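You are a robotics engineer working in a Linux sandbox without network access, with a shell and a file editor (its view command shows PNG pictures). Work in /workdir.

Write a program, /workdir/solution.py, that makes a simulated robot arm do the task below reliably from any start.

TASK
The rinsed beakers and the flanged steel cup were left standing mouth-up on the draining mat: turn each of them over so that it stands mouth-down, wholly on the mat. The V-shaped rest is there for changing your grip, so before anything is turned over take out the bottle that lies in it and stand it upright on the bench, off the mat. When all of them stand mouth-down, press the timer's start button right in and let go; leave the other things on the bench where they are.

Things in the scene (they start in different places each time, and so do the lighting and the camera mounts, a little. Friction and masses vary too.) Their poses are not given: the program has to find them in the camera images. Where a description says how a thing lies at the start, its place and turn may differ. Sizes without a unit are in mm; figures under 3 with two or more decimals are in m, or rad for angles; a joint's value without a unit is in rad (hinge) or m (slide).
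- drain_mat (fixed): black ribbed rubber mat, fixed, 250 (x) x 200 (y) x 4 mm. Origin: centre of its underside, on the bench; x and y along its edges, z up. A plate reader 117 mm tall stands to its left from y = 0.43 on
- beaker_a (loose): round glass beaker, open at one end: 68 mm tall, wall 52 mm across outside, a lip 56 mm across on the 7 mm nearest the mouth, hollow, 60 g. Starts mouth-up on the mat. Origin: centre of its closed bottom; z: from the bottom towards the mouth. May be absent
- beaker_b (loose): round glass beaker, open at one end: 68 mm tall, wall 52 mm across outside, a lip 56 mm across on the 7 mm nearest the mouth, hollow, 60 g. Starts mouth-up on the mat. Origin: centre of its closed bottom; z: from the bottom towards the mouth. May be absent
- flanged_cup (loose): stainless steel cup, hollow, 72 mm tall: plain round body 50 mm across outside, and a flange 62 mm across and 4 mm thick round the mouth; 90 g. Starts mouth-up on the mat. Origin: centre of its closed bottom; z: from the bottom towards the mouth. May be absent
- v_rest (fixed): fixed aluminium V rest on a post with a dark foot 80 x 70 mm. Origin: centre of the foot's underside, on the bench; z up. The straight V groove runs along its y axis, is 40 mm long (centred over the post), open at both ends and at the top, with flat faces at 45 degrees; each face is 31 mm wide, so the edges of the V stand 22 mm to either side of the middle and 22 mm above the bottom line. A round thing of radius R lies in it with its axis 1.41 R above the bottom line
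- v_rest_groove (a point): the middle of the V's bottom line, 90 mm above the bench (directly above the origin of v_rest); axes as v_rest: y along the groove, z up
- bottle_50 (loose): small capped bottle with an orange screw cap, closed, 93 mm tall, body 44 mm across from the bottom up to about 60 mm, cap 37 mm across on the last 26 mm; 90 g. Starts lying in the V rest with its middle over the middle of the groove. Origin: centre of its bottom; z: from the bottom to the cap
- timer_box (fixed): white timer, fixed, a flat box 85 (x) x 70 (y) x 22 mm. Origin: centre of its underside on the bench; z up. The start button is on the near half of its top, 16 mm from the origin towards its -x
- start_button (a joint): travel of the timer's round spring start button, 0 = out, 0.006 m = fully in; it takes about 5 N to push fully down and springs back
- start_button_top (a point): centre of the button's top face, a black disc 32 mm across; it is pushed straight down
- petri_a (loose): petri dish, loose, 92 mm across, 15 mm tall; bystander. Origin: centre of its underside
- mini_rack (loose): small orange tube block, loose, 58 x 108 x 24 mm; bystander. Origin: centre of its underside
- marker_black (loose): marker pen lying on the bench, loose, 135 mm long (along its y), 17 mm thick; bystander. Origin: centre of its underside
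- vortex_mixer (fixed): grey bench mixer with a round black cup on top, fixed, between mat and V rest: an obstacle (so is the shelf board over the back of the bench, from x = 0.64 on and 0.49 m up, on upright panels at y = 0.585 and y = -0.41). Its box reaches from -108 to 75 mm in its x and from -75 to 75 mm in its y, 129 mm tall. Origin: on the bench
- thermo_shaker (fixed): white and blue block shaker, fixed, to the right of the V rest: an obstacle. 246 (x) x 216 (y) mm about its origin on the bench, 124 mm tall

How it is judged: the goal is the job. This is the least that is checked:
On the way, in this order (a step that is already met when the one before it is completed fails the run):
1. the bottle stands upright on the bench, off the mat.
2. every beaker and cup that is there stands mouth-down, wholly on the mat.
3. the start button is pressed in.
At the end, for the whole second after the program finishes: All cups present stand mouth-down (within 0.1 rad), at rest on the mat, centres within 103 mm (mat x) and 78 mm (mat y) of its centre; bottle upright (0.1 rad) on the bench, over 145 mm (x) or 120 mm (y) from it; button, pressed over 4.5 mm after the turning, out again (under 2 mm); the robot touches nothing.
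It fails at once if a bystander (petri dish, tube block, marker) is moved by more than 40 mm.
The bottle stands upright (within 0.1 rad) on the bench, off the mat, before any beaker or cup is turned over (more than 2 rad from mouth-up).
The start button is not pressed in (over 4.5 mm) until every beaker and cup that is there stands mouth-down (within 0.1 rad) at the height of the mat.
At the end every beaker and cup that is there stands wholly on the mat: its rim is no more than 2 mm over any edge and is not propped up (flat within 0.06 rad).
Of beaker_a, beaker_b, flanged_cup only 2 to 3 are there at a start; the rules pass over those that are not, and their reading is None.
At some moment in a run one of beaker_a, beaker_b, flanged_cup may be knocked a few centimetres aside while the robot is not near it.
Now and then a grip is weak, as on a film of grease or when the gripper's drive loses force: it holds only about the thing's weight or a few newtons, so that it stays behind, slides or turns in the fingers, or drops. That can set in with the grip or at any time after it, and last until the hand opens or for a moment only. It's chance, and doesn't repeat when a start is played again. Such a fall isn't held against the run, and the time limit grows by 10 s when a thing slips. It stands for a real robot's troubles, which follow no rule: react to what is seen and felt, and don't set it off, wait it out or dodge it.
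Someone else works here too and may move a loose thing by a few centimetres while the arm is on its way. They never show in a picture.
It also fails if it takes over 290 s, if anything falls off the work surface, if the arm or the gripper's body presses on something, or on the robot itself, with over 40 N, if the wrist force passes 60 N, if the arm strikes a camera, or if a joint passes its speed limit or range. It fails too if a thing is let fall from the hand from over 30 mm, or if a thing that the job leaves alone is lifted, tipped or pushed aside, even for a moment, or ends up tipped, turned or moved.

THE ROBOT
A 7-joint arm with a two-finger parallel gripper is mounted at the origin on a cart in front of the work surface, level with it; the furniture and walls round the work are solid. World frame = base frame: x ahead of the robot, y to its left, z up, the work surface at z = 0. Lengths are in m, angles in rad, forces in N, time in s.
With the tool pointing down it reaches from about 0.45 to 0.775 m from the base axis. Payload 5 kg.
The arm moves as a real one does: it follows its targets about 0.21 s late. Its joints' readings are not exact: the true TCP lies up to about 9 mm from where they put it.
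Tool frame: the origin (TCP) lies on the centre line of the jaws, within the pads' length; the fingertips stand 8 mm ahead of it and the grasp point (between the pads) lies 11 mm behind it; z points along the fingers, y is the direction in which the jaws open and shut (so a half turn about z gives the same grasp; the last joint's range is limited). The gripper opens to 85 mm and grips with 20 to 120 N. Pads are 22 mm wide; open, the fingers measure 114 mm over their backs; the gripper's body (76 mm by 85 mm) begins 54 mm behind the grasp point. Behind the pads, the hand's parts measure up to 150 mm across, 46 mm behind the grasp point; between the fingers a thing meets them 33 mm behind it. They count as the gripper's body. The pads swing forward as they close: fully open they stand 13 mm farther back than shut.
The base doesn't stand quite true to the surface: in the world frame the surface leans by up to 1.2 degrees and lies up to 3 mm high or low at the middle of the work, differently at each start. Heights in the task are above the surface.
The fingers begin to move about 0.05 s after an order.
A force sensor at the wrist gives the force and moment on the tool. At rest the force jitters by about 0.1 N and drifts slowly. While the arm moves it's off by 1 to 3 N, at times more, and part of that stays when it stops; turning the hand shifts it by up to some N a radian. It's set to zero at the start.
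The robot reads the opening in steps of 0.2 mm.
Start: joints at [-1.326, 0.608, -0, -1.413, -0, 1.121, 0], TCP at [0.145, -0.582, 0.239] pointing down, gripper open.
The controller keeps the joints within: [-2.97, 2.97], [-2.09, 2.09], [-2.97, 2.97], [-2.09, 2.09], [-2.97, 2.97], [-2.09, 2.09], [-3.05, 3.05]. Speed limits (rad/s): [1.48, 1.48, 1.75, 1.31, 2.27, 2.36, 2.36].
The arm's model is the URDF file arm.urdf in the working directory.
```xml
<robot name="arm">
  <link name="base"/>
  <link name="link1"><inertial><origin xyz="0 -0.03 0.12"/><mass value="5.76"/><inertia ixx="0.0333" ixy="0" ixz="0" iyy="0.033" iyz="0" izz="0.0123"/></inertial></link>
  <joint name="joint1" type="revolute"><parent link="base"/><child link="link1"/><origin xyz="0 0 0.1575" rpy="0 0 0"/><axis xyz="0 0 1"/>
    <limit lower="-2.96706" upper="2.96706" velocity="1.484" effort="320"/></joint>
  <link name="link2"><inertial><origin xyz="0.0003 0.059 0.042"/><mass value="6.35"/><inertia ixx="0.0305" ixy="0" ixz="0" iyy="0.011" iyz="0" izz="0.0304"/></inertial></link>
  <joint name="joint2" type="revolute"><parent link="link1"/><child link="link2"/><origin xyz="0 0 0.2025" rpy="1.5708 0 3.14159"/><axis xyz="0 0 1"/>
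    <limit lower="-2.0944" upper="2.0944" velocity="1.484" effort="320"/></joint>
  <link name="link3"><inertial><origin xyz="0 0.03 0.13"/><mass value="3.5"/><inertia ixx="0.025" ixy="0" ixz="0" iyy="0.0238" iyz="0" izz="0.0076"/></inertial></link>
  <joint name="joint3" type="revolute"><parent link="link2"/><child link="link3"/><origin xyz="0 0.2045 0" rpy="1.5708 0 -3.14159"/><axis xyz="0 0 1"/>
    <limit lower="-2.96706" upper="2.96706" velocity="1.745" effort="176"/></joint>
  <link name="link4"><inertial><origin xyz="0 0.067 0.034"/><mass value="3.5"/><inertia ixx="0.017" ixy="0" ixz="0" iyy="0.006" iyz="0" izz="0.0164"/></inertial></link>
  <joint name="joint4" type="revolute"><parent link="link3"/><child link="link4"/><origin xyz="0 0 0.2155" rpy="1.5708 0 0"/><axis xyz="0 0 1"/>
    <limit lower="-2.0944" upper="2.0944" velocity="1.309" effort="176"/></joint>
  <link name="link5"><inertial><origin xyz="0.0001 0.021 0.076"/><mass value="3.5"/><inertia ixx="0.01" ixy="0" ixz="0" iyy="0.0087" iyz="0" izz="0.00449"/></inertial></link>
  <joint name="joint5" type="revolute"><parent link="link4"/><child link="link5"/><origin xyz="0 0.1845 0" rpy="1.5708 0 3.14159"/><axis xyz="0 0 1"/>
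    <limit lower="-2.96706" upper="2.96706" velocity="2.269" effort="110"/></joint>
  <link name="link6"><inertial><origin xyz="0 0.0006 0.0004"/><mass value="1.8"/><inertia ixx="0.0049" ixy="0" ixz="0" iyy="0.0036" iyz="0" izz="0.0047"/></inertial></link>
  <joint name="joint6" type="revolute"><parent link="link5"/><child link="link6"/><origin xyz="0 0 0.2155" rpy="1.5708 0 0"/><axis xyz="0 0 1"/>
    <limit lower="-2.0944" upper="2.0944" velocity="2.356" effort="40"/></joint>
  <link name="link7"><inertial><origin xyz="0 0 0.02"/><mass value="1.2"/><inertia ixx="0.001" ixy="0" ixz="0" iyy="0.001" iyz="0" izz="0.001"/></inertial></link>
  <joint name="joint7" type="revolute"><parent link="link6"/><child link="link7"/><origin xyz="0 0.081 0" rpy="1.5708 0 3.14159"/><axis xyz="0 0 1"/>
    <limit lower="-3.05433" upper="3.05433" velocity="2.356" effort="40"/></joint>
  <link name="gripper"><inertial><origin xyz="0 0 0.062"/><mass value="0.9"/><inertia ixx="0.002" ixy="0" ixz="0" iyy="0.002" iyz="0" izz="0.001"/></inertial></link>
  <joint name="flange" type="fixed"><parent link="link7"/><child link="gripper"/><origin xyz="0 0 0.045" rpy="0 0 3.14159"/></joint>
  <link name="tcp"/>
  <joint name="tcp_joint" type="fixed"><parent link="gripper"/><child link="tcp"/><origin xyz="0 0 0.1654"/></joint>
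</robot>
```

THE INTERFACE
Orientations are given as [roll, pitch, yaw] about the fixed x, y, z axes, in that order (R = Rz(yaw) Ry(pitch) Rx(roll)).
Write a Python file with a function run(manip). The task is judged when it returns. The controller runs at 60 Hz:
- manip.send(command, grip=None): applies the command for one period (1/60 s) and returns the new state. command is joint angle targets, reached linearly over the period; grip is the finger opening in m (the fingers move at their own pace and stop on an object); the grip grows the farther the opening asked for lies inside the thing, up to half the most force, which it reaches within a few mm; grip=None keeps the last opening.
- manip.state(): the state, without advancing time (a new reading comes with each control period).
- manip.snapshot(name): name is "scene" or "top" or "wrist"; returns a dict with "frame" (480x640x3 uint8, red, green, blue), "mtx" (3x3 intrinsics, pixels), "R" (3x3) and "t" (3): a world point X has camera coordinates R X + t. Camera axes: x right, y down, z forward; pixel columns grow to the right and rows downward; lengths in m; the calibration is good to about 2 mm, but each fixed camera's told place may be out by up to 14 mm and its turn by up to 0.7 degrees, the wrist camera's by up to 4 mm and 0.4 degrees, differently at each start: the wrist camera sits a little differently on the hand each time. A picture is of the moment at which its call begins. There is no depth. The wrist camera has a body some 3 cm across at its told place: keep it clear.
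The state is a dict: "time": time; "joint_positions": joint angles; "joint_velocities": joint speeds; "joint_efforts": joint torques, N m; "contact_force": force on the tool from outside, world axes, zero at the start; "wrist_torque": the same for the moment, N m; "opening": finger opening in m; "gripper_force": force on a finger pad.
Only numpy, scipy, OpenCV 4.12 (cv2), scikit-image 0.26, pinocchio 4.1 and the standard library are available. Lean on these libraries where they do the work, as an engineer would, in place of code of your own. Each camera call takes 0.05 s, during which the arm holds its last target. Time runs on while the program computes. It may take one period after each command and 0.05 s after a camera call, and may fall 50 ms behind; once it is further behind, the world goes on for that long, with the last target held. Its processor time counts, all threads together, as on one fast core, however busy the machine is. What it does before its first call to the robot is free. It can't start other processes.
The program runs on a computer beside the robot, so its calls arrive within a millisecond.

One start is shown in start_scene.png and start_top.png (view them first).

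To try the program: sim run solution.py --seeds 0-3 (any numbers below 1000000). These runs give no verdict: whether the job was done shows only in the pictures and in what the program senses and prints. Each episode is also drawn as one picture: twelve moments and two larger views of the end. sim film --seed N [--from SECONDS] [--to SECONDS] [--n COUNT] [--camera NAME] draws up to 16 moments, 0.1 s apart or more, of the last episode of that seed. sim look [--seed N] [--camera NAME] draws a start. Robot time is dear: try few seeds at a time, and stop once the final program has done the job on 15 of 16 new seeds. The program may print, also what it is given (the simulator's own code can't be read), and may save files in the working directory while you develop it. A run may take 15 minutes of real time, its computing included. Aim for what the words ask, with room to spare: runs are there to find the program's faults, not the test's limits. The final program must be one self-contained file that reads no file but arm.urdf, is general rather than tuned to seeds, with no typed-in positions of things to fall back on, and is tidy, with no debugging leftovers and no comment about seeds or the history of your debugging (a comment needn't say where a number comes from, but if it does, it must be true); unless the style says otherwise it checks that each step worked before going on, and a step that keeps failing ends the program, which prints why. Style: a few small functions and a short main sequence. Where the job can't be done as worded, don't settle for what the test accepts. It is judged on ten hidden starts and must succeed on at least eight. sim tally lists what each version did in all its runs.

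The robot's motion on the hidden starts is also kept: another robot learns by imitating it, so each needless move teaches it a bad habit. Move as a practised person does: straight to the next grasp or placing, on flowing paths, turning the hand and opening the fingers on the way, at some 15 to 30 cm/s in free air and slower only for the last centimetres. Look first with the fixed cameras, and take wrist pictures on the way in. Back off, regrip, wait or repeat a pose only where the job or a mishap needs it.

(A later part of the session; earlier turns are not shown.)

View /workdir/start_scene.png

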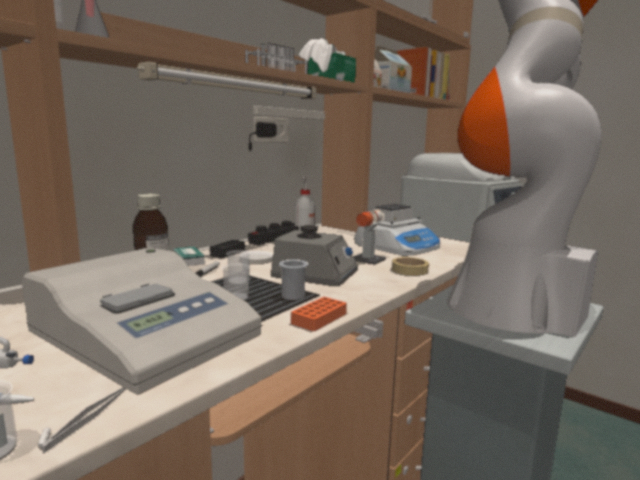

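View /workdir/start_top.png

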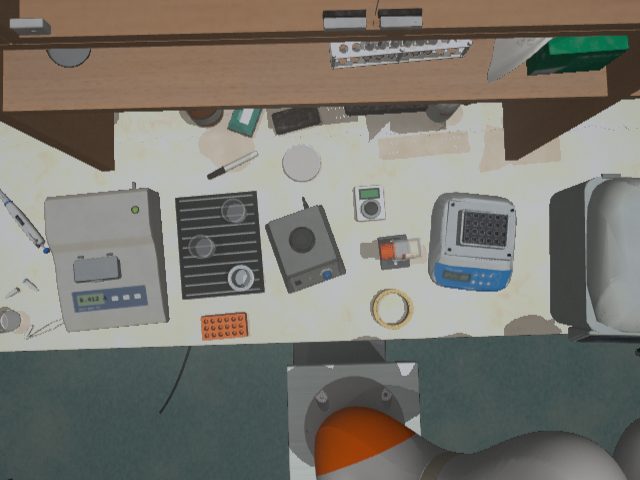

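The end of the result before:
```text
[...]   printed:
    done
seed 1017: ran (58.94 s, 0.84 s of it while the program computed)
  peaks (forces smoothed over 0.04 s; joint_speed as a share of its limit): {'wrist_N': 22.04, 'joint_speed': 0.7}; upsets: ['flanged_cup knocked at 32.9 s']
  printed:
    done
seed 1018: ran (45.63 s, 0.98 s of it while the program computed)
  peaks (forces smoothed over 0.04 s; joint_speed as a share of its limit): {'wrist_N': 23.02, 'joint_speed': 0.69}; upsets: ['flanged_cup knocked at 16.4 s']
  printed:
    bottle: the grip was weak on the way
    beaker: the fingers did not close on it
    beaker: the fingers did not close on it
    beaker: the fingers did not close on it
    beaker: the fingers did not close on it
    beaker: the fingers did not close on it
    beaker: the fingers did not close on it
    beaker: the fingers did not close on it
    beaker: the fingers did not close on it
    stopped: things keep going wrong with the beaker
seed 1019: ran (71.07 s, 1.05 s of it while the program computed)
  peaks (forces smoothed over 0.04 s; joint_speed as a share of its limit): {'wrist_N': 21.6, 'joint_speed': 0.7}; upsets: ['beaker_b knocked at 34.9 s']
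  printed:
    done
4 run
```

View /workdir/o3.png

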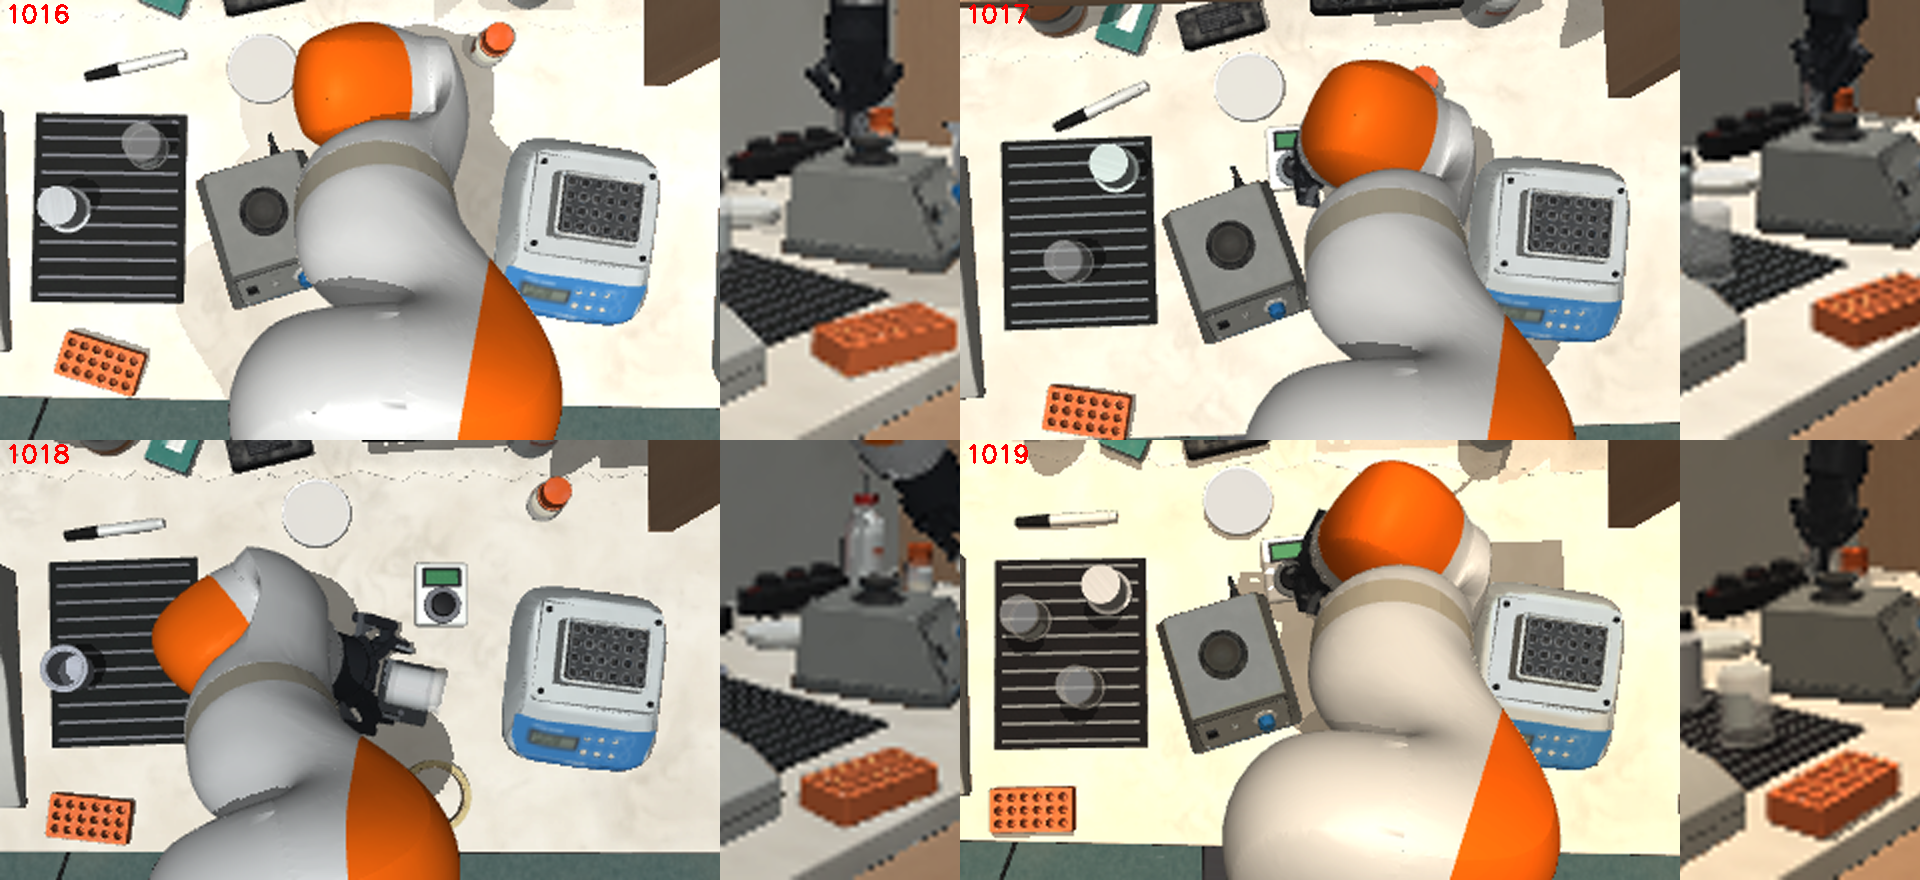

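```bash
cd /workdir && md5sum solution.py && sim tally | tail -60
```

```bash
cd /workdir && cat solution.py | head -480
```

```bash
cd /workdir && tail -n +481 solution.py
```

```text
c0403a3eb5bbc2b3877983b657ead017  solution.py
version 1, grab.py: 20 runs, on seeds 0-19; peak wrist force 0 N, highest fall 0 mm, largest shift of a thing to be left alone 0 mm
version 2, survey.py: 3 runs, on seeds 3-5; peak wrist force 4 N, highest fall 0 mm, largest shift of a thing to be left alone 0 mm
version 3, devrun.py: 24 runs, on seeds 3-6,100-108,201,203,216,228; peak wrist force 62 N, highest fall 20 mm, largest shift of a thing to be left alone 0 mm
version 4, probe.py: 1 runs, on seeds 4; peak wrist force 52 N, highest fall 0 mm, largest shift of a thing to be left alone 0 mm
version 5, probe.py: 1 runs, on seeds 3; peak wrist force 2 N, highest fall 0 mm, largest shift of a thing to be left alone 0 mm
version 6, probe.py: 1 runs, on seeds 3; peak wrist force 15 N, highest fall 0 mm, largest shift of a thing to be left alone 0 mm
version 7, lietest.py: 3 runs, on seeds 109-111; peak wrist force 34 N, highest fall 0 mm, largest shift of a thing to be left alone 0 mm
version 8, grab.py: 30 runs, on seeds 200-229; peak wrist force 0 N, highest fall 0 mm, largest shift of a thing to be left alone 0 mm
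version 9, lietest.py: 3 runs, on seeds 110-112; peak wrist force 33 N, highest fall 0 mm, largest shift of a thing to be left alone 0 mm
version 10, solution.py: 4 runs, on seeds 1000-1003; peak wrist force 30 N, highest fall 1 mm, largest shift of a thing to be left alone 0 mm
version 11, solution.py as it stands: 16 runs, on seeds 1004-1019; peak wrist force 37 N, highest fall 0 mm, largest shift of a thing to be left alone 0 mm
```

```text
"""Stand the bottle on the bench, turn the cups mouth-down on the mat, press the timer's button.

Things are found by matching their outlines to the edges in a picture: first with the top
camera, then with the wrist camera on the way in. A cup is turned in two quarter turns: it is
taken slantwise from its mouth end and laid in the V rest, then taken from its closed end and
stood on the mat. The bottle needs only the second of these. Units are m, rad, N and s.
"""
from collections.abc import Iterator
from dataclasses import dataclass
from itertools import islice, product

import cv2
import numpy as np
import pinocchio as pin
from scipy.interpolate import BSpline
from scipy.optimize import differential_evolution, least_squares
from scipy.spatial.transform import Rotation
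from scipy.stats import qmc

cv2.setNumThreads(1)
X, Y, Z = np.eye(3)
norm, inv = np.linalg.norm, np.linalg.inv


class Mishap(Exception):
    """A step did not work; it may be tried again."""


def unit(v):
    return v / norm(v, axis=-1, keepdims=True)


def pose(place=(0, 0, 0), turn=(0, 0, 0)):
    T = np.eye(4)
    T[:3, :3], T[:3, 3] = pin.exp3(np.array(turn, float)), place
    return T


FLIP = pose(turn=np.pi * X)


def moved(T, by):
    T = T.copy()
    T[..., :3, 3] += by
    return T


def lying(place, axis):
    """Pose with z along the axis and x upwards."""
    y = unit(np.cross(axis, Z))
    return np.r_[np.c_[np.cross(y, axis), y, axis, place], [[0, 0, 0, 1]]]


def settled(T):
    """The nearest pose in which a round thing stands on an end or lies level."""
    if abs(T[2, 2]) > 0.7:
        return pose(T[:3, 3], np.pi * (T[2, 2] < 0) * X)
    return lying(T[:3, 3], unit(T[:3, 2] * [1, 1, 0]))


# ---------------------------------------------------------------------------------- things
# An outline is an array of rows (point, tangent), in the frame of its thing.

def line(a, b, n=8):
    a, b = np.array(a), np.array(b)
    return np.c_[a + np.outer((np.arange(n) + 0.5) / n, b - a), np.tile(unit(b - a), (n, 1))]


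def ring(z, r, n=32, x=0):
    c, s = np.cos(np.arange(n) * 2 * np.pi / n), np.sin(np.arange(n) * 2 * np.pi / n)
    return np.c_[x + r * c, r * s, np.full(n, z), -s, c, 0 * c]


def rectangle(x, y, z, n=8):
    corners = [(x, y, z), (-x, y, z), (-x, -y, z), (x, -y, z)]
    return np.vstack([line(corners[i - 1], corners[i], n) for i in range(4)])


@dataclass
class Round:
    """A cup or bottle. Origin: its middle; z points to the end that has to finish on top."""
    name: str
    height: float
    narrow: float       # least and greatest width across
    wide: float
    girth: float        # width with which it bears on the V
    rings: list         # (z, radius, end it is wholly seen from (0: both), on the outside?)
    walls: list         # (from z, to z, radius)

    @property
    def box(self):
        return 0, 0, self.wide / 2, self.height / 2

    def outline(self, eye):
        side, parts = unit(eye * [1, 1, 0]), []
        for z, r, end, outside in self.rings:
            o = ring(z, r)
            parts.append(o if (eye[2] - z) * end >= 0 else o[(o[:, :3] @ side > 0) & outside])
        for (z0, z1, r), sign in product(self.walls, (-1, 1)):
            c = min(1, r / norm(eye[:2]))
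            edge = r * (c * side + sign * np.sqrt(1 - c * c) * np.cross(Z, side))
            parts.append(line(edge + z0 * Z, edge + z1 * Z))
        return np.vstack(parts)


@dataclass
class Rigid:
    """A thing that stays put. Its box is (half x, half y, rounding, half z) about its origin."""
    name: str
    box: tuple
    edges: list = ()
    sides: list = ()    # (outward direction, edges seen only from there)

    def outline(self, eye):
        return np.vstack([*self.edges, *(e for out, e in self.sides if (eye - e[0, :3]) @ out > 0)])


@dataclass(eq=False)
class Thing:
    """A shape somewhere on the bench; its home is where it was first seen."""
    shape: Round | Rigid
    pose: np.ndarray
    lost: bool = False              # its whereabouts are not known
    leads: Iterator = iter(())      # poses yet to be tried when it is lost
    mishaps: int = 0                # once there has been one, its pose is not taken on trust

    def __post_init__(self):
        self.home = self.place

    @property
    def place(self):
        return self.pose[:3, 3]


BEAKER = Round("beaker", 0.068, 0.052, 0.056, 0.052,
               [(-0.0335, 0.028, 0, True), (-0.0333, 0.0264, -1, False), (0.0313, 0.0238, 0, False),
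                (0.0334, 0.025, 1, False)],
               [(-0.026, 0.030, 0.0255)])
STEEL = Round("steel cup", 0.072, 0.050, 0.062, 0.061,
              [(-0.035, 0.0307, -1, True), (-0.0353, 0.0221, -1, False), (0.0356, 0.0249, 1, True)],
              [(-0.015, 0.034, 0.025)])
BOTTLE = Round("bottle", 0.093, 0.037, 0.044, 0.044,
               [(0.046, 0.018, 1, True), (0.0214, 0.0196, -1, True), (-0.0446, 0.021, -1, True)],
               [(0.026, 0.044, 0.0188), (-0.042, 0.005, 0.022)])
MAT = Rigid("mat", (0.125, 0.1, 0, 0.004), [rectangle(0.125, 0.1, 0.004, 20)] + [
    line((x, -0.09, 0.005), (x, 0.09, 0.005), 3)
    for x in np.add.outer(0.023 * np.arange(-5, 6), [-0.002, 0.002]).ravel()])
REST = Rigid("V rest", (0.026, 0.02, 0, 0.112),
             [rectangle(0.04, 0.035, 0.008)] + [ring(0.0095, 0.0043, 8, x) for x in (-0.0284, 0.0284)],
             [(s * X, line((s * 0.04, -0.035, 0), (s * 0.04, 0.035, 0))) for s in (-1, 1)] + [
                 (s * Y, np.vstack([line((-0.04, s * 0.035, 0), (0.04, s * 0.035, 0))] + [
                     line((x, s * 0.0135, 0.01), (x, s * 0.0135, 0.06)) for x in (-0.0135, 0.0135)]))
                 for s in (-1, 1)])
WINGS = Rigid("empty V", (), [line((x, -0.018, 0.109), (x, 0.018, 0.109), 12) for x in (-0.0245, 0.0245)], [
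    (s * Y, edge) for s, k in product((-1, 1), (-1, 1)) for edge in (
        line((k * 0.014, s * 0.02, 0.1002), (k * 0.023, s * 0.02, 0.1092), 6),
        line((k * 0.0128, s * 0.013, 0.055), (k * 0.0128, s * 0.013, 0.08), 6),
        line((k * 0.002, -s * 0.02, 0.092), (k * 0.021, -s * 0.02, 0.111), 12))])
TIMER = Rigid("timer", (0.043, 0.035, 0, 0.022), [
    rectangle(0.0425, 0.035, 0.018), ring(0.042, 0.0157, x=-0.016), ring(0.033, 0.024, x=-0.016)])
MIXER = Rigid("mixer", (0.092, 0.075, 0, 0.129), [
    rectangle(0.088, 0.075, 0.005, 12), ring(0.11, 0.03, 24, x=0.0165)])
SHAKER = Rigid("shaker", (0.123, 0.108, 0, 0.124), [rectangle(0.115, 0.1, 0.05, 16)])
PETRI = Rigid("petri dish", (0, 0, 0.046, 0.015), [ring(0.012, 0.046, 48)])
LOADED_REST = Rigid("bottle in the V rest", (), [rectangle(0.04, 0.035, 0.006, 10)] + [
    line((s * r, y0, 0.121), (s * r, y1, 0.121)) for s in (-1, 1)
    for r, y0, y1 in ((0.018, 0.02, 0.046), (0.022, -0.044, 0.01))] + [
    line((-0.015, y, 0.125), (0.015, y, 0.125)) for y in (-0.0465, 0.02, 0.0465)])
PADS = Rigid("open pads", (), [edge for s in (-1, 1) for edge in (
    line((0.0105, s * 0.0438, -0.0114), (0.0105, s * 0.0438, -0.044), 12),
    line((0.0105, s * 0.0487, -0.0114), (0.0105, s * 0.0487, -0.019), 4),
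    line((0.0105, s * 0.0415, -0.0114), (0.0105, s * 0.0487, -0.0114)),
    line((0.0105, s * 0.0415, -0.0114), (-0.01, s * 0.0415, -0.0114)),
    line((-0.01, s * 0.0415, -0.0114), (-0.01, s * 0.0415, -0.036)))])
GROOVE, BUTTON = 0.09, np.array([-0.016, 0, 0.045])
WORK = np.array([[0.26, -0.41], [0.73, 0.45]])      # corners of the part of the bench in use
GRID = np.array(list(product(*(np.arange(a, b, 0.02) for a, b in WORK.T), [0])))
KEEP_OUT = [Thing(Rigid(name, (*(np.subtract(hi, lo)[:2] / 2), 0, (hi[2] - lo[2]) / 2)),
                  pose(np.add(lo, hi) / 2)) for name, lo, hi in (
    ("bench", (0.2, -1, -1), (1, 1, 0)),
    ("shelf", (0.64, -1, 0.49), (1, 1, 1)),
    ("left panel", (0.64, 0.575, 0), (1, 1, 1)),
    ("right panel", (0.64, -1, 0), (1, -0.40, 1)),
    ("plate reader", (0.24, 0.44, -1), (0.64, 1, 0.117)),
    ("back of the bench", (0.75, -1, 0), (1, 1, 0.25)),
    ("right end of the bench", (0.24, -1, 0), (1, -0.45, 0.30)))]


# ---------------------------------------------------------------------------------- seeing
BINS = 8                                             # edge directions told apart
SEEN, LIKELY, SURE = 0.42, 0.52, 0.6                 # least scores for a match, by how much it must prove
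MIDDLE = np.s_[120:330, 130:520]                     # the part of a top picture that sets the grey scale
SAMPLES = qmc.Sobol(4, rng=0).random(2048) * 2 - 1


class View:
    """A picture, with the distance from each pixel to the nearest edge of each direction."""

    def __init__(self, shot, correction, blur, contrast):
        self.frame = shot["frame"]
        self.eye = correction - shot["R"].T @ shot["t"]
        self.lens, self.focal = shot["mtx"] @ shot["R"], shot["mtx"][0, 0]
        smooth = cv2.GaussianBlur(self.frame.astype(np.int16) * 8, (0, 0), blur)
        dx, dy = cv2.Sobel(smooth, cv2.CV_16S, 1, 0), cv2.Sobel(smooth, cv2.CV_16S, 0, 1)
        v, u = np.nonzero(cv2.Canny(dx, dy, 8 * contrast, 16 * contrast, L2gradient=True))
        doubled = np.angle(((dx[v, u] + 1j * dy[v, u]) ** 2).sum(1))
        blank = np.ones((BINS, 480, 640), np.uint8)
        for k in range(BINS):
            along = np.cos(doubled - 2 * np.pi * k / BINS) < -0.77
            blank[k, v[along], u[along]] = 0
        self.gaps = np.vstack([cv2.distanceTransform(b, cv2.DIST_L2, 3) for b in blank])

    def pixels(self, points):
        h = (points - self.eye) @ self.lens.T
        return (h[..., :2] / h[..., 2:]).astype(np.float32)

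    def shade(self):
        """Brightness without thin lines: 0 as the mat, 1 as the bench."""
        value = self.frame.max(2)
        dark, bright = np.percentile(value[MIDDLE], [3, 85])
        return (cv2.morphologyEx(value, cv2.MORPH_OPEN, np.ones((5, 5))) - dark) / (bright - dark)

    def bare(self, points):
        """How far from each point the picture is free of edges."""
        u, v = self.pixels(points).astype(int).T
        gaps = self.gaps.reshape(BINS, 480, 640)[:, v, u].min(0)
        return gaps * norm(points - self.eye, axis=1) / self.focal

    def blobs(self, mask, z, least, most=np.inf):
        """Middles, at height z, of the mask's patches in the work area; the largest first."""
        _, _, stats, middles = cv2.connectedComponentsWithStats(mask.astype(np.uint8))
        order = [i for i in np.argsort(-stats[:, 4]) if i and least < stats[i, 4] < most]
        rays = np.c_[middles[order], np.ones(len(order))] @ inv(self.lens).T
        points = self.eye + rays * (z - self.eye[2]) / rays[:, 2:]
        return [p for p in points if (p[:2] > WORK[0]).all() and (p[:2] < WORK[1]).all()]

    def scorer(self, shape, guess, spans):
        """Function that rates, from 0 to 1, poses given as shares of the spans off the guess."""
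        R, origin = guess[:3, :3], guess[:3, 3]
        outline = shape.outline((self.eye - origin) @ R)
        points, tangents = outline[:, :3] @ R.T, outline[:, 3:] @ R.T
        d = self.pixels(origin + points + 0.002 * tangents) - self.pixels(origin + points)
        rows = 480 * (np.round(np.arctan2(d[:, 1], d[:, 0]) * BINS / np.pi) % BINS)

        def score(shares, slack):
            step = shares @ spans
            turned = points @ Rotation.from_rotvec(-step[:, 3:]).as_matrix()
            u, v = self.pixels(turned + (origin + step[:, :3])[:, None]).transpose(2, 0, 1)
            gap = cv2.remap(self.gaps, u, v + rows, cv2.INTER_LINEAR)
            return np.where((u > 1) & (u < 638) & (v > 1) & (v < 478), slack / (slack + gap), 0.25).mean(1)
        return score

    def fit(self, shape, guesses, spans, tries=512):
        """Score and pose of the shape's best match within the spans of any of the guesses.
        Of two matches that are about as good, the one nearer to its guess wins."""
        def cost(shares, score, slack):
            return 0.04 * (shares ** 2).sum(0) - score(shares.T, slack)

        samples = SAMPLES[:tries, :len(spans)]
        scorers = [self.scorer(shape, guess, spans) for guess in guesses]
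        rough = np.array([cost(samples.T, score, 3.0) for score in scorers])
        refined = {i: differential_evolution(
            cost, [(-1, 1)] * len(spans), (scorers[i], 1.5), maxiter=25, tol=0, recombination=0.9,
            init=samples[np.argsort(rough[i])[:32]], polish=False, vectorized=True, updating="deferred",
            rng=0) for i in np.argsort(rough.min(1))[:4]}
        i = min(refined, key=lambda i: refined[i].fun)
        step, origin = refined[i].x @ spans, guesses[i][:3, 3]
        T = pose(origin + step[:3], step[3:]) @ moved(guesses[i], -origin)
        return scorers[i](refined[i].x[None], 1.5)[0], T


def spans(x, y, z, turn=0, axes=np.eye(3)):
    """Search range for View.fit: along each of the axes, and about the last of them."""
    rows = np.r_[np.c_[axes.T * [[x], [y], [z]], np.zeros((3, 3))], [[0, 0, 0, *(turn * axes[:, 2])]]]
    return rows[rows.any(1)]


class Bench:
    """What is where. Made from the top camera's picture, corrected by the wrist camera's."""

    def __init__(self, manip):
        self.manip, self.correction = manip, np.zeros(3)
        self.first = top = self.look()
        hue, saturation, value = cv2.split(cv2.cvtColor(top.frame, cv2.COLOR_RGB2HSV))
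        lit = value > np.percentile(value[MIDDLE], 3) + 20
        blue = (abs(hue - 105.0) < 10) & (saturation > 80) & lit
        green = (abs(hue - 66.0) < 12) & (saturation > 45)
        orange = (hue < 16) & (saturation > 110) & lit

        def find(shape, marks, mark_at, turns, reach, tries=512):
            guesses = [pose(p * [1, 1, 0], a * Z) @ pose(-np.array(mark_at)) for p in marks for a in turns]
            score, T = top.fit(shape, guesses, spans(reach, reach, 0, 0.15), tries) if marks else (0, 0)
            if score < SEEN:
                raise Mishap(f"the top camera does not show the {shape.name}")
            return Thing(shape, T)

        self.mat = find(MAT, top.blobs(top.shade() < 0.2, 0, 3500)[:1], 0 * X, [0], 0.025, 2048)
        self.rest = Thing(REST, find(LOADED_REST, top.blobs(orange, 0.13, 60, 400), 0.033 * Y,
                                     np.arange(0, 6.28, 0.26), 0.008, 128).pose)
        self.timer = find(TIMER, top.blobs(green, 0.02, 40, 300), 0.025 * X, [-0.25, 0, 0.25], 0.012)
        self.mixer = find(MIXER, top.blobs(blue, 0.05, 15, 150), (-0.075, -0.033, 0), [-0.25, 0, 0.25], 0.015)
        self.shaker = find(SHAKER, top.blobs(blue, 0.06, 400)[:1], -0.085 * X, [-0.12, 0.12], 0.025)
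        gaps = GRID[(abs(top.bare(GRID) - 0.04) < 0.014) & (norm(GRID, axis=1) > 0.42)]
        self.petri = find(PETRI, list(gaps), 0 * X, [0], 0.014, 64)
        self.scenery = self.mat, self.rest, self.timer, self.mixer, self.shaker, self.petri
        self.bottle = Thing(BOTTLE, self.in_rest(BOTTLE, 1))
        self.cups = []
        for p in top.blobs(self.mat_masks(top)[1], 0.04, 120):
            self.cups.append(Thing(BEAKER, pose(p) @ FLIP))
            self.locate(top, self.cups[-1], spans(0.012, 0.012, 0), 128)
        if not 2 <= len(self.cups) <= 3:
            raise Mishap(f"the top camera shows {len(self.cups)} cups on the mat")

    @property
    def items(self):
        return self.bottle, *self.cups

    def look(self):
        return View(self.manip.snapshot("top"), self.correction, 1.0, 14)

    def mat_masks(self, top):
        """The mat's pixels, and those of them that show something on it."""
        corners = rectangle(0.119, 0.094, 0)[:, :3] @ self.mat.pose[:3, :3].T + self.mat.place
        hull, shade = cv2.convexHull(top.pixels(corners).astype(np.int32)), top.shade()
        inside = cv2.fillConvexPoly(np.zeros(shade.shape, np.uint8), hull, 1) > 0
        return inside, inside & (shade > np.median(shade[inside]) + 0.15)

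    def obstacles(self, *but):
        return [t for t in (*KEEP_OUT, *self.scenery, *self.items) if t not in but]

    def in_rest(self, shape, way):
        """Pose of a thing that lies in the V with its z along (1) or against (-1) the V's y."""
        height = GROOVE + shape.girth / np.sqrt(2)
        return lying(self.rest.place + height * Z, way * self.rest.pose[:3, 1])

    def on_mat(self, place, margin):
        """Whether a place lies at least this far inside the mat's edges."""
        local = (place - self.mat.place) @ self.mat.pose[:3, :3]
        return (abs(local[..., :2]) < np.subtract(MAT.box[:2], margin)).all(-1)

    def support(self, place):
        """The V rest, the timer or the mat, if the place is on one of them."""
        if norm((place - self.rest.place)[:2]) < 0.04 and place[2] > self.rest.place[2] + GROOVE:
            return self.rest
        if norm((place - self.timer.place)[:2]) < 0.03:
            return self.timer
        return self.mat if self.on_mat(place, 0) else None

    def vacant(self, place, item):
        """Whether no loose thing but the item is known to be at a place."""
        return all(t is item or t.lost or norm((place - t.place)[:2]) > 0.04 for t in self.items)

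    def done(self, item):
        """Whether the item stands as it should at the end."""
        if item.lost or item.pose[2, 2] < 0.99:
            return False
        if item is self.bottle:
            return not self.on_mat(item.place, -0.035)
        return self.on_mat(item.place, item.shape.wide / 2 + 0.003)

    def next_item(self):
        """The bottle comes first, then whatever is in the V or lost. Cups that give trouble, or
        only have to be moved, come last; the others are taken from right to left."""
        return min((t for t in self.items if not self.done(t)), default=None, key=lambda t: (
            t is not self.bottle, self.support(t.place) is not self.rest, not t.lost,
            t.mishaps // 3, t.pose[2, 2] > 0.9, t.home[1]))

    def shift(self, by, things):
        """Move things, and the top camera with them, to where the arm finds them to be."""
        self.correction = self.correction + by
        for thing in things:
            thing.pose = moved(thing.pose, by)

    def refit(self, view, fixture, shape, reach):
        """Correct the pose of the V rest or the timer; the first time, everything moves along."""
        score, T = view.fit(shape, [fixture.pose], reach, 2048)
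        if score > SEEN:
            if not self.correction.any():
                self.shift(T[:3, 3] - fixture.place, (*self.scenery, *self.items))
            fixture.pose = T

    def track(self):
        """Follow, with the top camera, standing things that have been moved or have fallen."""
        q, top = self.manip.state()["joint_positions"], self.look()
        for item in self.items:
            if not item.lost and abs(item.pose[2, 2]) > 0.9:
                score, T = top.fit(item.shape, [item.pose], spans(0.06, 0.06, 0), 1024)
                hidden = in_the_way(q, item.place, top.eye)
                doubtful = hidden or norm(T[:3, 3] - item.place) > 0.015
                if score > (SURE if doubtful else LIKELY) and self.vacant(T[:3, 3], item):
                    item.pose = T
                elif not hidden:
                    item.lost, item.leads = True, iter([T] * int(score > SEEN))

    def resting(self, shape, place):
        """All the ways in which a thing can have come to rest near a place."""
        nearest = min(self.mat, self.rest, key=lambda t: norm(t.place - place))
        floor, poses = np.r_[place[:2], nearest.place[2] + 0.004 * self.on_mat(place, 0)], []
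        if distances(floor, self.scenery[1:]).min() > 0.01:
            poses += [pose(floor + shape.height / 2 * Z) @ end for end in (np.eye(4), FLIP)]
            poses += [lying(floor + shape.girth / 2 * Z, spin[:3, 0]) for spin in SPINS[::3]]
        if norm((place - self.rest.place)[:2]) < 0.04:
            poses += [self.in_rest(shape, way) for way in (1, -1)]
        return poses

    def leads(self, item):
        """Yield, the likeliest first, poses for a lost thing where the top picture has changed."""
        top = self.look()
        changed = cv2.GaussianBlur(cv2.absdiff(top.frame, self.first.frame).max(2), (0, 0), 2) > 10
        mask = cv2.erode(np.where(*self.mat_masks(top), changed).astype(np.uint8), np.ones((5, 5)))
        grid = GRID + self.correction + 0.03 * Z
        u, v = top.pixels(grid).astype(int).T
        places = [p for p in grid[mask[v, u] > 0] if self.vacant(p, item)]
        while guesses := [T for p in places for T in self.resting(item.shape, p)]:
            T = settled(top.fit(item.shape, guesses, spans(0.011, 0.011, 0, 0.14), 64)[1])
            places = [p for p in places if norm((p - T[:3, 3])[:2]) > 0.04]
            yield T

    def locate(self, view, item, reach, tries=1024, anyhow=False):
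        """Find a loose thing near its last known pose, or there in any pose that it can rest in.
        Of a cup that stands mouth-up, also tell which kind it is."""
        guesses = [item.pose, *self.resting(item.shape, item.place)] if anyhow else [item.pose]
        shapes = (BEAKER, STEEL) if item in self.cups and item.pose[2, 2] < -0.9 else (item.shape,)
        fits = [(*view.fit(shape, guesses, reach, tries), shape) for shape in shapes]
        score, T, shape = max(fits, key=lambda f: f[0])
        item.lost = score < SEEN + 0.06 * anyhow or not self.vacant(T[:3, 3], item)
        if item.lost:
            raise Mishap("it is not where it should be")
        item.pose, item.shape = T, shape

    def spots(self, item):
        """Free places where the item is to stand, as (poses, costs), the best few."""
        if item is self.bottle:
            bare, places = self.first.bare(GRID), GRID + self.correction
            berths = [{self.mat: 0.12, self.timer: 0.04}.get(t, 0) for t in self.scenery]
            room = (distances(places + 0.002 * Z, self.scenery) - berths).min(-1)
            costs = (50 * np.maximum(0.05 - bare, 0) + 80 * np.maximum(0.09 - room, 0)
                     + 8 * norm(places - item.home, axis=1))
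            in_reach = (norm(places, axis=1) > 0.45) & (places[:, 0] < WORK[1, 0] - 0.04)
            costs[(room < 0.045) | ~in_reach] = np.inf
        else:
            grid = product(np.linspace(-0.08, 0.08, 9), np.linspace(-0.05, 0.05, 6), [0.004])
            places = np.array(list(grid)) @ self.mat.pose[:3, :3].T + self.mat.place
            costs = 10 * norm((places - item.home)[:, :2], axis=1)
            for other in self.cups:
                if other is not item:
                    apart = norm((places - other.place)[:, :2], axis=1)
                    costs += np.where(apart < 0.075, np.inf, 60 * np.maximum(0.115 - apart, 0))
        best = np.argsort(costs)[:8]
        return np.array([pose(p + item.shape.height / 2 * Z) for p in places[best]]), costs[best]


# ---------------------------------------------------------------------------------- the arm
MODEL = pin.buildModelFromUrdf("arm.urdf")
DATA, TCP = MODEL.createData(), MODEL.getFrameId("tcp")
SHOULDER, UPPER, FORE, HAND = 0.36, 0.42, 0.40, 0.2914
PLAY = 0.02                                          # how much wider than a thing the hand opens
SPEED, JOINT_SPEED = 0.28, 0.7 * MODEL.velocityLimit


def fk(q):
    pin.framesForwardKinematics(MODEL, DATA, q)
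    return DATA.oMf[TCP].homogeneous


def in_the_way(q, place, eye):
    """Whether the arm may hide a place from a camera."""
    spine = [fk(np.array(q))[:3, 3]] + [DATA.oMi[i].translation for i in (6, 4, 2)]
    points = np.linspace(spine[:-1], spine[1:], 8)
    return norm(np.cross(points - place, unit(eye - place)), axis=-1).min() < 0.145


def ik(places, zs, xs=None):
    """Joint angles (elbow up, joint 3 at zero) for rows of TCP places and tool z and x axes."""
    wrist = places - HAND * zs - SHOULDER * Z
    far = norm(wrist, axis=1)
    bend = np.arccos(np.clip((far ** 2 - UPPER ** 2 - FORE ** 2) / (2 * UPPER * FORE), -1, 1))
    q1 = np.arctan2(wrist[:, 1], wrist[:, 0])
    q2 = np.arccos(wrist[:, 2] / far) - np.arctan2(FORE * np.sin(bend), UPPER + FORE * np.cos(bend))
    forearm = Rotation.from_euler("ZY", np.c_[q1, q2 + bend])
```

```text
    z = forearm.apply(zs, inverse=True)
    q5, q6, q7 = np.arctan2(z[:, 1], z[:, 0]), np.arccos(np.clip(z[:, 2], -1, 1)), 0 * q1
    if xs is not None:
        x = (forearm * Rotation.from_euler("ZY", np.c_[q5, q6])).apply(-xs, inverse=True)
        q7 = np.arctan2(x[:, 1], x[:, 0])
    return np.c_[q1, q2, 0 * q1, -bend, q5, q6, q7]


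def joints(tools):
    return ik(tools[:, :3, 3], tools[:, :3, 2], tools[:, :3, 0])


def slack(qs):
    """How far the joints are from their limits, from a straight elbow and a straight wrist."""
    return np.minimum((MODEL.upperPositionLimit - abs(qs)).min(-1), np.minimum(-qs[..., 3], qs[..., 5]) - 0.2)


def distances(points, things):
    """Signed distance from each point to each thing's box."""
    gaps = []
    for thing in things:
        half_x, half_y, rounding, half_z = thing.shape.box
        x, y, z = np.moveaxis(abs((points - thing.place) @ thing.pose[:3, :3]), -1, 0)
        side = np.sqrt(np.maximum(x - half_x, 0) ** 2 + np.maximum(y - half_y, 0) ** 2) - rounding
        gaps.append(np.sqrt(np.maximum(side, 0) ** 2 + np.maximum(z - half_z, 0) ** 2)
                    + np.minimum(np.maximum(side, z - half_z), 0))
    return np.stack(gaps, -1)


def clearances(qs, opening, things, load=()):
    """Room round each of the balls that stand for hand, camera, wrist, forearm and load."""
    h = opening / 2
    balls = np.array([(0, s * y, z, r) for s in (-1, 1) for y, z, r in (
        (h + 0.004, -0.01, 0.012), (h + 0.008, -0.033, 0.013), (h + 0.018, -0.057, 0.016),
        (0.056, -0.09, 0.016))] + [
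        (0, 0, -0.105, 0.042), (0, 0, -0.145, 0.042), (0, 0, -0.205, 0.056), (0, 0, -HAND, 0.09),
        (0.073, 0.016, -0.135, 0.024), *load])
    tools, elbows = map(np.array, zip(*((fk(q), DATA.oMi[4].translation.copy()) for q in qs)))
    middles = balls[:, :3] @ tools[:, :3, :3].transpose(0, 2, 1) + tools[:, None, :3, 3]
    forearm = np.stack([middles[:, 11] * (1 - s) + elbows * s for s in (0.25, 0.5)], 1)
    return distances(np.hstack([middles, forearm]), things).min(-1) - np.r_[balls[:, 3], 0.08, 0.08]


def hover(tools, share=1):
    """The pose from which the hand goes in to a tool pose, and to which it backs out."""
    return moved(tools, share * (0.028 * Z - 0.062 * tools[..., :3, 2]))


def curve(knots, n):
    """Joint angles and TCP places on a smooth curve guided by rows (place, tool z, joint 7)."""
    breaks = np.r_[0, 0, np.linspace(0, 1, len(knots) - 1), 1, 1]
    c = BSpline(breaks, knots, 2)(np.linspace(0, 1, n)).reshape(-1, 7)
    qs = ik(c[:, :3], unit(c[:, 3:6]))
    qs[:, 6] = c[:, 6]
    return qs, c[:, :3]


def route(first, last, room, n=26):
    """Knots of a curve from the first knots to the last ones, by way of three more, which are
    shifted and leaned until it is short and has room."""
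    straight = np.array(first + [first[-1] + (last[0] - first[-1]) * s for s in (0.2, 0.5, 0.8)] + last)

    def knots(bends):
        ways = np.repeat(straight[:, None], len(bends), 1)
        ways[-5:-2, :, :5] += bends.reshape(-1, 3, 5).transpose(1, 0, 2) * [1, 1, 1, 4, 4]
        return ways

    def faults(bends):
        qs, places = curve(knots(bends), n)
        times = np.diff(np.c_[places / SPEED, qs / JOINT_SPEED].reshape(n, len(bends), -1), axis=0)
        tight = np.c_[np.maximum(0.028 - room(qs), 0) / 0.02, np.maximum(0.08 - slack(qs), 0) / 0.02]
        parts = 2 * times, 3 * np.diff(times, axis=0), tight.reshape(n, len(bends), -1)
        return np.hstack([p.transpose(1, 0, 2).reshape(len(bends), -1) for p in parts])

    def slopes(bend):
        f = faults(np.r_[[bend], bend + 1e-4 * np.eye(15)])
        return (f[1:] - f[0]).T / 1e-4

    arches = np.array([np.tile([-0.2 * rise, 0, rise, lean, 0], 3)
                       for rise in (0, 0.05, 0.1, 0.16) for lean in (-0.06, 0, 0.04)])
    arch = arches[norm(faults(arches), axis=1).argmin()]
    best = least_squares(lambda b: faults(arch + b[None])[0], 0 * arch, lambda b: slopes(arch + b),
                         x_scale=0.06, ftol=0.02, max_nfev=10)
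    return knots(arch + best.x[None])[:, 0]


def knot(tool):
    return np.r_[tool[:3, 3], tool[:3, 2], joints(tool[None])[0, 6]]


def way_out(tool):
    """The step, as a knot, from a tool pose to its hover pose."""
    return np.r_[(hover(tool) - tool)[:3, 3], np.zeros(4)]


class Arm:
    """The robot's moves. Its pose is the one last ordered, which the real arm follows late."""

    def __init__(self, manip):
        self.manip, self.state = manip, manip.state()
        self.q = np.array(self.state["joint_positions"])
        self.home, self.opening = self.tool, 0.085
        self.load, self.grip = None, None            # the thing held, and the tool in its frame
        self.slackened = False                       # whether the grip on it has been weak
        self.inside = False                          # whether the hand has yet to back out
        self.mount = np.zeros(3)                     # error of the camera's told place, seen from the pads
        score, pads = self.look().fit(PADS, [self.tool], spans(0.006, 0.006, 0.006))
        if score > 0.6:
            self.mount = (self.tool - pads)[:3, 3] @ self.tool[:3, :3]

    @property
    def tool(self):
        return fk(self.q)

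    @property
    def force(self):
        return np.array(self.state["contact_force"])

    def look(self):
        """A wrist picture; self.seen_from is the tool's pose at that moment."""
        self.seen_from = fk(np.array(self.manip.state()["joint_positions"]))
        return View(self.manip.snapshot("wrist"), self.seen_from[:3, :3] @ self.mount, 1.3, 6)

    def step(self, q):
        self.q, self.state = q, self.manip.send(q, self.opening)
        self.slackened |= self.state["gripper_force"] < 45

    def halt(self):
        self.step(np.array(self.state["joint_positions"]))

    def follow(self, knots, top_pace, end_pace, opening=None):
        """Run along a curve, gathering and losing speed smoothly; stop on a blow or a drop."""
        qs, places = curve(knots, 150)
        if (slack(qs) < -0.15).any() or (abs(qs) > MODEL.upperPositionLimit - 0.01).any():
            raise Mishap("the way there is out of reach")
        moves = np.c_[norm(np.diff(places, axis=0), axis=1) / SPEED, np.diff(qs, axis=0) / JOINT_SPEED]
        steps = norm(moves, 6, axis=1) + 1e-6        # the time for each piece at full speed
        gone = np.cumsum(steps) - steps / 2
        pace = np.sqrt(np.minimum(0.2 ** 2 + 4 * gone, np.maximum(2 * (steps.sum() - gone), end_pace ** 2)))
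        times = np.r_[0, np.cumsum(steps / np.minimum(pace, top_pace))]
        for t in np.arange(1, times[-1] * 60 + 1) / 60:
            self.step(np.array([np.interp(t, times, q) for q in qs.T]))
            if opening is not None and t > 0.35 * times[-1]:
                self.opening = opening
            if norm(self.force) > 15 and (t > 0.35 or not self.inside):
                self.halt()
                self.inside = True
                raise Mishap("the hand ran into something")
            if self.load and self.state["opening"] < self.load.shape.narrow - 0.012:
                self.halt()
                self.load.lost = norm(self.tool[:3, 3] - self.load.place) > 0.1
                self.load, self.inside = None, True
                raise Mishap("it slipped out of the fingers")

    def travel(self, goal, things, opening=None):
        """Go to a pose by a short, smooth way clear of the things; set the fingers on the way."""
        start, out, end, back = knot(self.tool), way_out(self.tool), knot(goal), way_out(goal)
        first = [start, start + 0.4 * out, start + out] if self.inside else [start, start + 0.2 * out]
        span = self.load.shape.wide if self.load else max(self.opening, opening or 0)
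        load = [(*(inv(self.grip) @ [0, 0, s * (self.load.shape.height / 2 - 0.018), 1])[:3],
                 self.load.shape.wide / 2 + 0.004) for s in (-1, 1)] if self.load else ()
        way = route(first, [end + 0.3 * back, end], lambda qs: clearances(qs, span, things, load))
        self.follow(way, 1, 0.25, opening)
        self.inside = False

    def enter(self, goal):
        """Go in from the hover pose."""
        start, end = knot(self.tool), knot(goal)
        self.follow([start, end + 0.55 * way_out(goal), end], 0.5, 0.08)
        self.inside = True

    def arrive(self, short):
        """Stop the arm when it is this far short of its target."""
        for _ in range(40):
            if norm((fk(np.array(self.state["joint_positions"])) - self.tool)[:3, 3]) < short:
                break
            self.step(self.q)
        self.halt()

    def press_down(self, depth, force, speed=0.012):
        """Creep down until the hand feels the force; returns whether it did."""
        start, felt = self.tool, []
        for sunk in np.arange(0, depth + 0.25 * speed, speed / 60):
            self.step(joints(moved(start, -min(sunk, depth) * Z)[None])[0])
            felt.append(self.force[2])
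            if felt[-1] > force + min(np.median(felt), 2):
                self.halt()
                return True
        return False

    def set_fingers(self, opening):
        """Open or close, and wait until the fingers have stopped."""
        self.opening, seen = opening, []
        while len(seen) < 7 or (abs(seen[-1] - seen[-3]) > 0.0005 and len(seen) < 90):
            self.step(self.q)
            seen.append(self.state["opening"])

    def squeeze(self, opening):
        """Close gently, then firmly; returns False, and stops, if one finger is held up."""
        while self.opening > opening and self.state["gripper_force"] < 30:
            self.opening -= 0.07 / 60
            self.step(self.q)
            if abs(self.force @ self.tool[:3, 1]) > 18:
                return False
        self.set_fingers(opening)
        return True


# ---------------------------------------------------------------------------------- grasps
SPINS = np.array([pose(turn=a * Z) for a in np.radians(np.arange(0, 360, 5))])


def grasp(z, slant, depth, camera):
    """Tool pose in a thing's frame: the fingertips reach depth past the point z of its axis,
    from the slant off its +z; the camera is on the +z (1) or the -z (-1) side."""
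    return pose(z * Z, (slant + np.pi) * Y) @ pose((depth - 0.005) * Z, np.pi * (camera < 0) * Z)


def grasp_sets(shape, final, rest):
    """Sets of grasps, in order of preference, each with where it takes the thing: by its top
    end to its final place; by its other end, or else square on, to the V."""
    for slants in np.radians([[45, 50, 55, 60], [20, 30, 37, 65]]):
        yield [grasp(shape.height / 2 - 0.012, a, 0.01, 1) for a in slants], final
        yield [grasp(shape.height / 2 - 0.037, np.pi - a, 0.008, -1) for a in slants], rest
    yield [grasp(0.002, a, 0.01, c) for a in np.radians([70, 90, 110]) for c in (1, -1)], rest


def best_pose(arm, bench, item, targets, costs, grip):
    """Cost, item pose and tool pose of the best way to have the item, held with the given
    grip, at one of the targets; the item may be spun about its axis."""
    poses = (targets[:, None] @ SPINS).reshape(-1, 4, 4)
    tools, costs = poses @ grip, np.repeat(costs, len(SPINS))
    keep = (tools[:, 2, 2] < -0.4) & (abs(tools[:, 2, 1]) < 0.37) & np.isfinite(costs)
    if keep.any():
        qs = np.stack([joints(tools[keep]), joints(hover(tools[keep], 1.15))], 1)
        reachable = slack(qs).min(1) > 0.05
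        qs, keep[keep] = qs[reachable], reachable
    if not keep.any():
        return np.inf, None, None
    poses, tools, costs = poses[keep], tools[keep], costs[keep]
    things = bench.obstacles(item, bench.support(targets[0, :3, 3]))
    carried = poses[:, None, :3, 3] + (hover(tools) - tools)[:, None, :3, 3] * [[0.55], [0.8], [1.1]]
    room = np.c_[clearances(qs.reshape(-1, 7), item.shape.wide + PLAY, things).reshape(len(qs), -1),
                 distances(carried - 0.02 * Z, things).min(-1) - item.shape.wide / 2]
    costs = (costs + ((np.maximum(0.024 - room, 0) / 0.012) ** 2).sum(1)
             + 0.4 * norm(qs[:, 1] - arm.q, axis=1)
             + 80 * tools[:, 2, 1] ** 2                                         # jaws not level
             + 20 * np.maximum(tools[:, 0, 3] - HAND * tools[:, 0, 2] - 0.5, 0))  # wrist near the shelf
    costs[room.min(1) < 0.002] = np.inf
    i = costs.argmin()
    return costs[i], poses[i], tools[i]


def destinations(bench, item):
    """Where the item may go, as (poses, costs): its final place; else the V rest; else back on
    its wrong end."""
    places, costs = bench.spots(item)
    towards_mat = np.sign(bench.rest.pose[:3, 1] @ (bench.mat.place - bench.rest.place))
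    rest = np.array([bench.in_rest(item.shape, way * towards_mat) for way in (1, -1)])
    return (places, costs), (rest, np.array([0, 6])), (places @ FLIP, costs)


def plan_pick(arm, bench, item):
    """The tool pose, in the item's frame, with which to take it."""
    for grips, target in grasp_sets(item.shape, *destinations(bench, item)[:2]):
        options = []
        for grip in grips:
            cost, _, tool = best_pose(arm, bench, item, item.pose[None], [0], grip)
            if cost < np.inf:
                options.append((cost + best_pose(arm, bench, item, *target, grip)[0], tool))
        cost, tool = min(options, key=lambda o: o[0], default=(np.inf, None))
        if cost < np.inf:                            # tilted jaws go less deep, to clear the V
            return inv(item.pose) @ tool @ pose(-0.017 * abs(tool[2, 1]) * (item.shape is BEAKER) * Z)
    raise Mishap("there is no room to take it")


def plan_place(arm, bench, item):
    """The pose in which to put down the item in the hand."""
    for target in destinations(bench, item):
        cost, place, _ = best_pose(arm, bench, item, *target, arm.grip)
        if cost < np.inf:
            return place
    raise Mishap("there is no way to put it down")


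def aim(arm, bench, place):
    """A tool pose with the fingertips on a place, as steep as there is room for."""
    mark = Thing(Round("mark", 0, 0, 0, 0, [], []), pose(place))
    options = [best_pose(arm, bench, mark, mark.pose[None], [10 * lean],
                         pose(0.011 * lean * Z, lean * Y) @ grasp(0.008, 0, 0.005, 1))
               for lean in np.arange(0, 0.65, 0.1)]
    cost, _, tool = min(options, key=lambda o: o[0])
    if cost == np.inf:
        raise Mishap("there is no room to get at it")
    return tool


# ---------------------------------------------------------------------------------- the job

def look_at(arm, bench, item):
    """Measure the item from the hover pose; returns whether it is about as it was expected."""
    view = arm.look()
    if not bench.correction.any():
        bench.refit(view, bench.rest, REST, spans(0.04, 0.04, 0.015, 0.08))
    expected = item.pose
    if item.mishaps:
        bench.locate(view, item, spans(0.03, 0.03, 0.005, 0.14), anyhow=True)
    if bench.support(item.place) is bench.rest:
        item.pose = bench.in_rest(item.shape, np.sign(item.pose[:3, 2] @ bench.rest.pose[:3, 1]))
        bench.locate(view, item, spans(0.006, 0.007, 0.022, axes=item.pose[:3, :3]))
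    elif abs(item.pose[2, 2]) < 0.9:
        bench.locate(view, item, spans(0.008, 0.008, 0.005, 0.1))
    elif item is bench.bottle or item.mishaps:
        bench.locate(view, item, spans(0.04, 0.04, 0.005), 2048)
    else:
        bench.track()
        tracked, mouth_up = item.place, item.pose[2, 2] < 0
        bench.locate(view, item, spans(0.04, 0.04, 0.012 if mouth_up else 0.004), 2048)
        if norm(item.place - tracked) < 0.025:       # the cameras disagree; the cup has not been moved
            bench.shift(item.place - tracked, {bench.mat, bench.mixer, *bench.cups} - {item})
    return norm((item.pose - expected)[:3, 3]) < 0.025 and item.pose[:3, 2] @ expected[:3, 2] > 0.95


def pick(arm, bench, item):
    """Take the item, unless what is seen on the way in calls for another plan."""
    grip = plan_pick(arm, bench, item)
    arm.travel(hover(item.pose @ grip), bench.obstacles(), item.shape.wide + PLAY)
    if not (look_at(arm, bench, item) and bench.next_item() is item
            and slack(joints((item.pose @ grip)[None]))[0] > 0.015):
        return
    arm.opening = item.shape.wide + PLAY
    arm.enter(hover(item.pose @ grip, -0.022))
    arm.arrive(0.002)
    closed = arm.squeeze(item.shape.narrow - 0.018)
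    if not (closed and item.shape.narrow - 0.005 < arm.state["opening"] < item.shape.wide + 0.002):
        arm.set_fingers(item.shape.wide + PLAY)
        raise Mishap("the fingers did not close on it")
    arm.load, arm.grip, arm.slackened, item.leads = item, grip, False, iter(())


def check_grip(arm, view):
    """Look at the thing in the hand; returns how much lower it may reach than it should. If it
    has slid or turned by much, the grip is corrected and a Mishap is raised."""
    tool, item = arm.seen_from, arm.load
    expected, axes = tool @ inv(arm.grip), tool[:3, [2, 0, 1]]
    score, T = view.fit(item.shape, [expected], spans(0.008, 0.008, 0.002, 0.14, axes))
    if arm.slackened:
        print(f"{item.shape.name}: the grip was weak on the way")
    if score < 0.5 or item.mishaps or arm.slackened:
        swung = [tool @ pose(-0.012 * Z, a * Y) @ pose(0.012 * Z) @ inv(arm.grip)
                 for a in np.arange(-1.8, 1.9, 0.2)]
        better, there = view.fit(item.shape, swung, spans(0.024, 0.024, 0, 0.15, axes), 1024)
        if better > max(score + 0.04, SEEN):
            T = there
    slid, turned = norm((T - expected)[:3, 3]), norm((T - expected)[:3, 2])
    if slid > 0.015 or turned > 0.16:
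        arm.grip = inv(T) @ tool
        raise Mishap("it has shifted in the fingers")
    return max(expected[2, 3] - T[2, 3], 0) + turned * item.shape.wide / 2


def put_down(arm, bench, item):
    """Carry the item to its next place, lower it until it is felt to bear, and let go."""
    place = plan_place(arm, bench, item)
    arm.travel(hover(place @ arm.grip), bench.obstacles(item))
    view = arm.look()
    above = check_grip(arm, view) + 0.008 * bool(item.mishaps)
    in_rest = bench.support(place[:3, 3]) is bench.rest
    if in_rest:
        place = inv(bench.rest.pose) @ place
        bench.refit(view, bench.rest, WINGS, spans(0.007, 0.007, 0.006))
        place = bench.rest.pose @ place
    above += 0.004 if in_rest else 0.011 if item is bench.bottle else 0.006
    arm.enter(moved(place @ arm.grip, above * Z))
    arm.press_down(above + 0.012, 4)
    item.pose, arm.load = settled(place), None
    arm.set_fingers(item.shape.wide + PLAY)
    if in_rest:
        bench.track()
    else:
        bench.locate(arm.look(), item, spans(0.012, 0.012, 0.004), 512)


def search(arm, bench, item):
    """Look closely at the next lead to a lost thing; for new leads, clear the top camera's view."""
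    lead = next(item.leads, None)
    if lead is None:
        arm.travel(arm.home, bench.obstacles(), 0.085)
        arm.arrive(0.002)
        bench.track()
        item.leads = islice(bench.leads(item), 3)
        lead = next(item.leads, None)
    if lead is None:
        raise Mishap("it is nowhere to be seen")
    item.pose, item.mishaps = lead, max(item.mishaps, 1)
    arm.travel(hover(aim(arm, bench, np.r_[item.place[:2], 0.13])), bench.obstacles())
    bench.locate(arm.look(), item, spans(0.03, 0.03, 0.005, 0.14), anyhow=True)


def press_button(arm, bench):
    """Press the button, unless something is seen to be out of place; returns whether all is done."""
    planned = (bench.timer.pose @ [*BUTTON, 1])[:3]
    tool = aim(arm, bench, planned)
    arm.travel(hover(tool), bench.obstacles(), 0)
    bench.refit(arm.look(), bench.timer, TIMER, spans(0.018, 0.018, 0.008))
    bench.track()
    if bench.next_item():
        return False
    off = (bench.timer.pose @ [*BUTTON, 1])[:3] - planned
    arm.enter(moved(tool, np.r_[off[:2], max(off[2], 0) + 0.002]))
    pressed = arm.press_down(0.022, 9)
    arm.follow([knot(moved(arm.tool, s * Z)) for s in (0, 0.025, 0.05)], 0.7, 0.1)
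    arm.inside = False
    if not pressed:
        raise Mishap("the button was not felt to reach its stop")
    bench.track()
    return not bench.next_item()


def job(arm, bench):
    """Do whatever is due next, until all things stand as they should and the button is pressed."""
    for _ in range(45):
        item = arm.load or bench.next_item() or bench.timer
        try:
            if arm.load:
                put_down(arm, bench, item)
            elif item.lost:
                search(arm, bench, item)
            elif item is not bench.timer:
                pick(arm, bench, item)
            elif press_button(arm, bench):
                return
        except Mishap as why:
            print(f"{item.shape.name}: {why}")
            item.mishaps += 1
            if item.mishaps == 8:
                raise Mishap(f"things keep going wrong with the {item.shape.name}")
    raise Mishap(f"the {item.shape.name} will not stay in place")


def run(manip):
    try:
        job(Arm(manip), Bench(manip))
        print("done")
    except Mishap as why:
        print(f"stopped: {why}")
```

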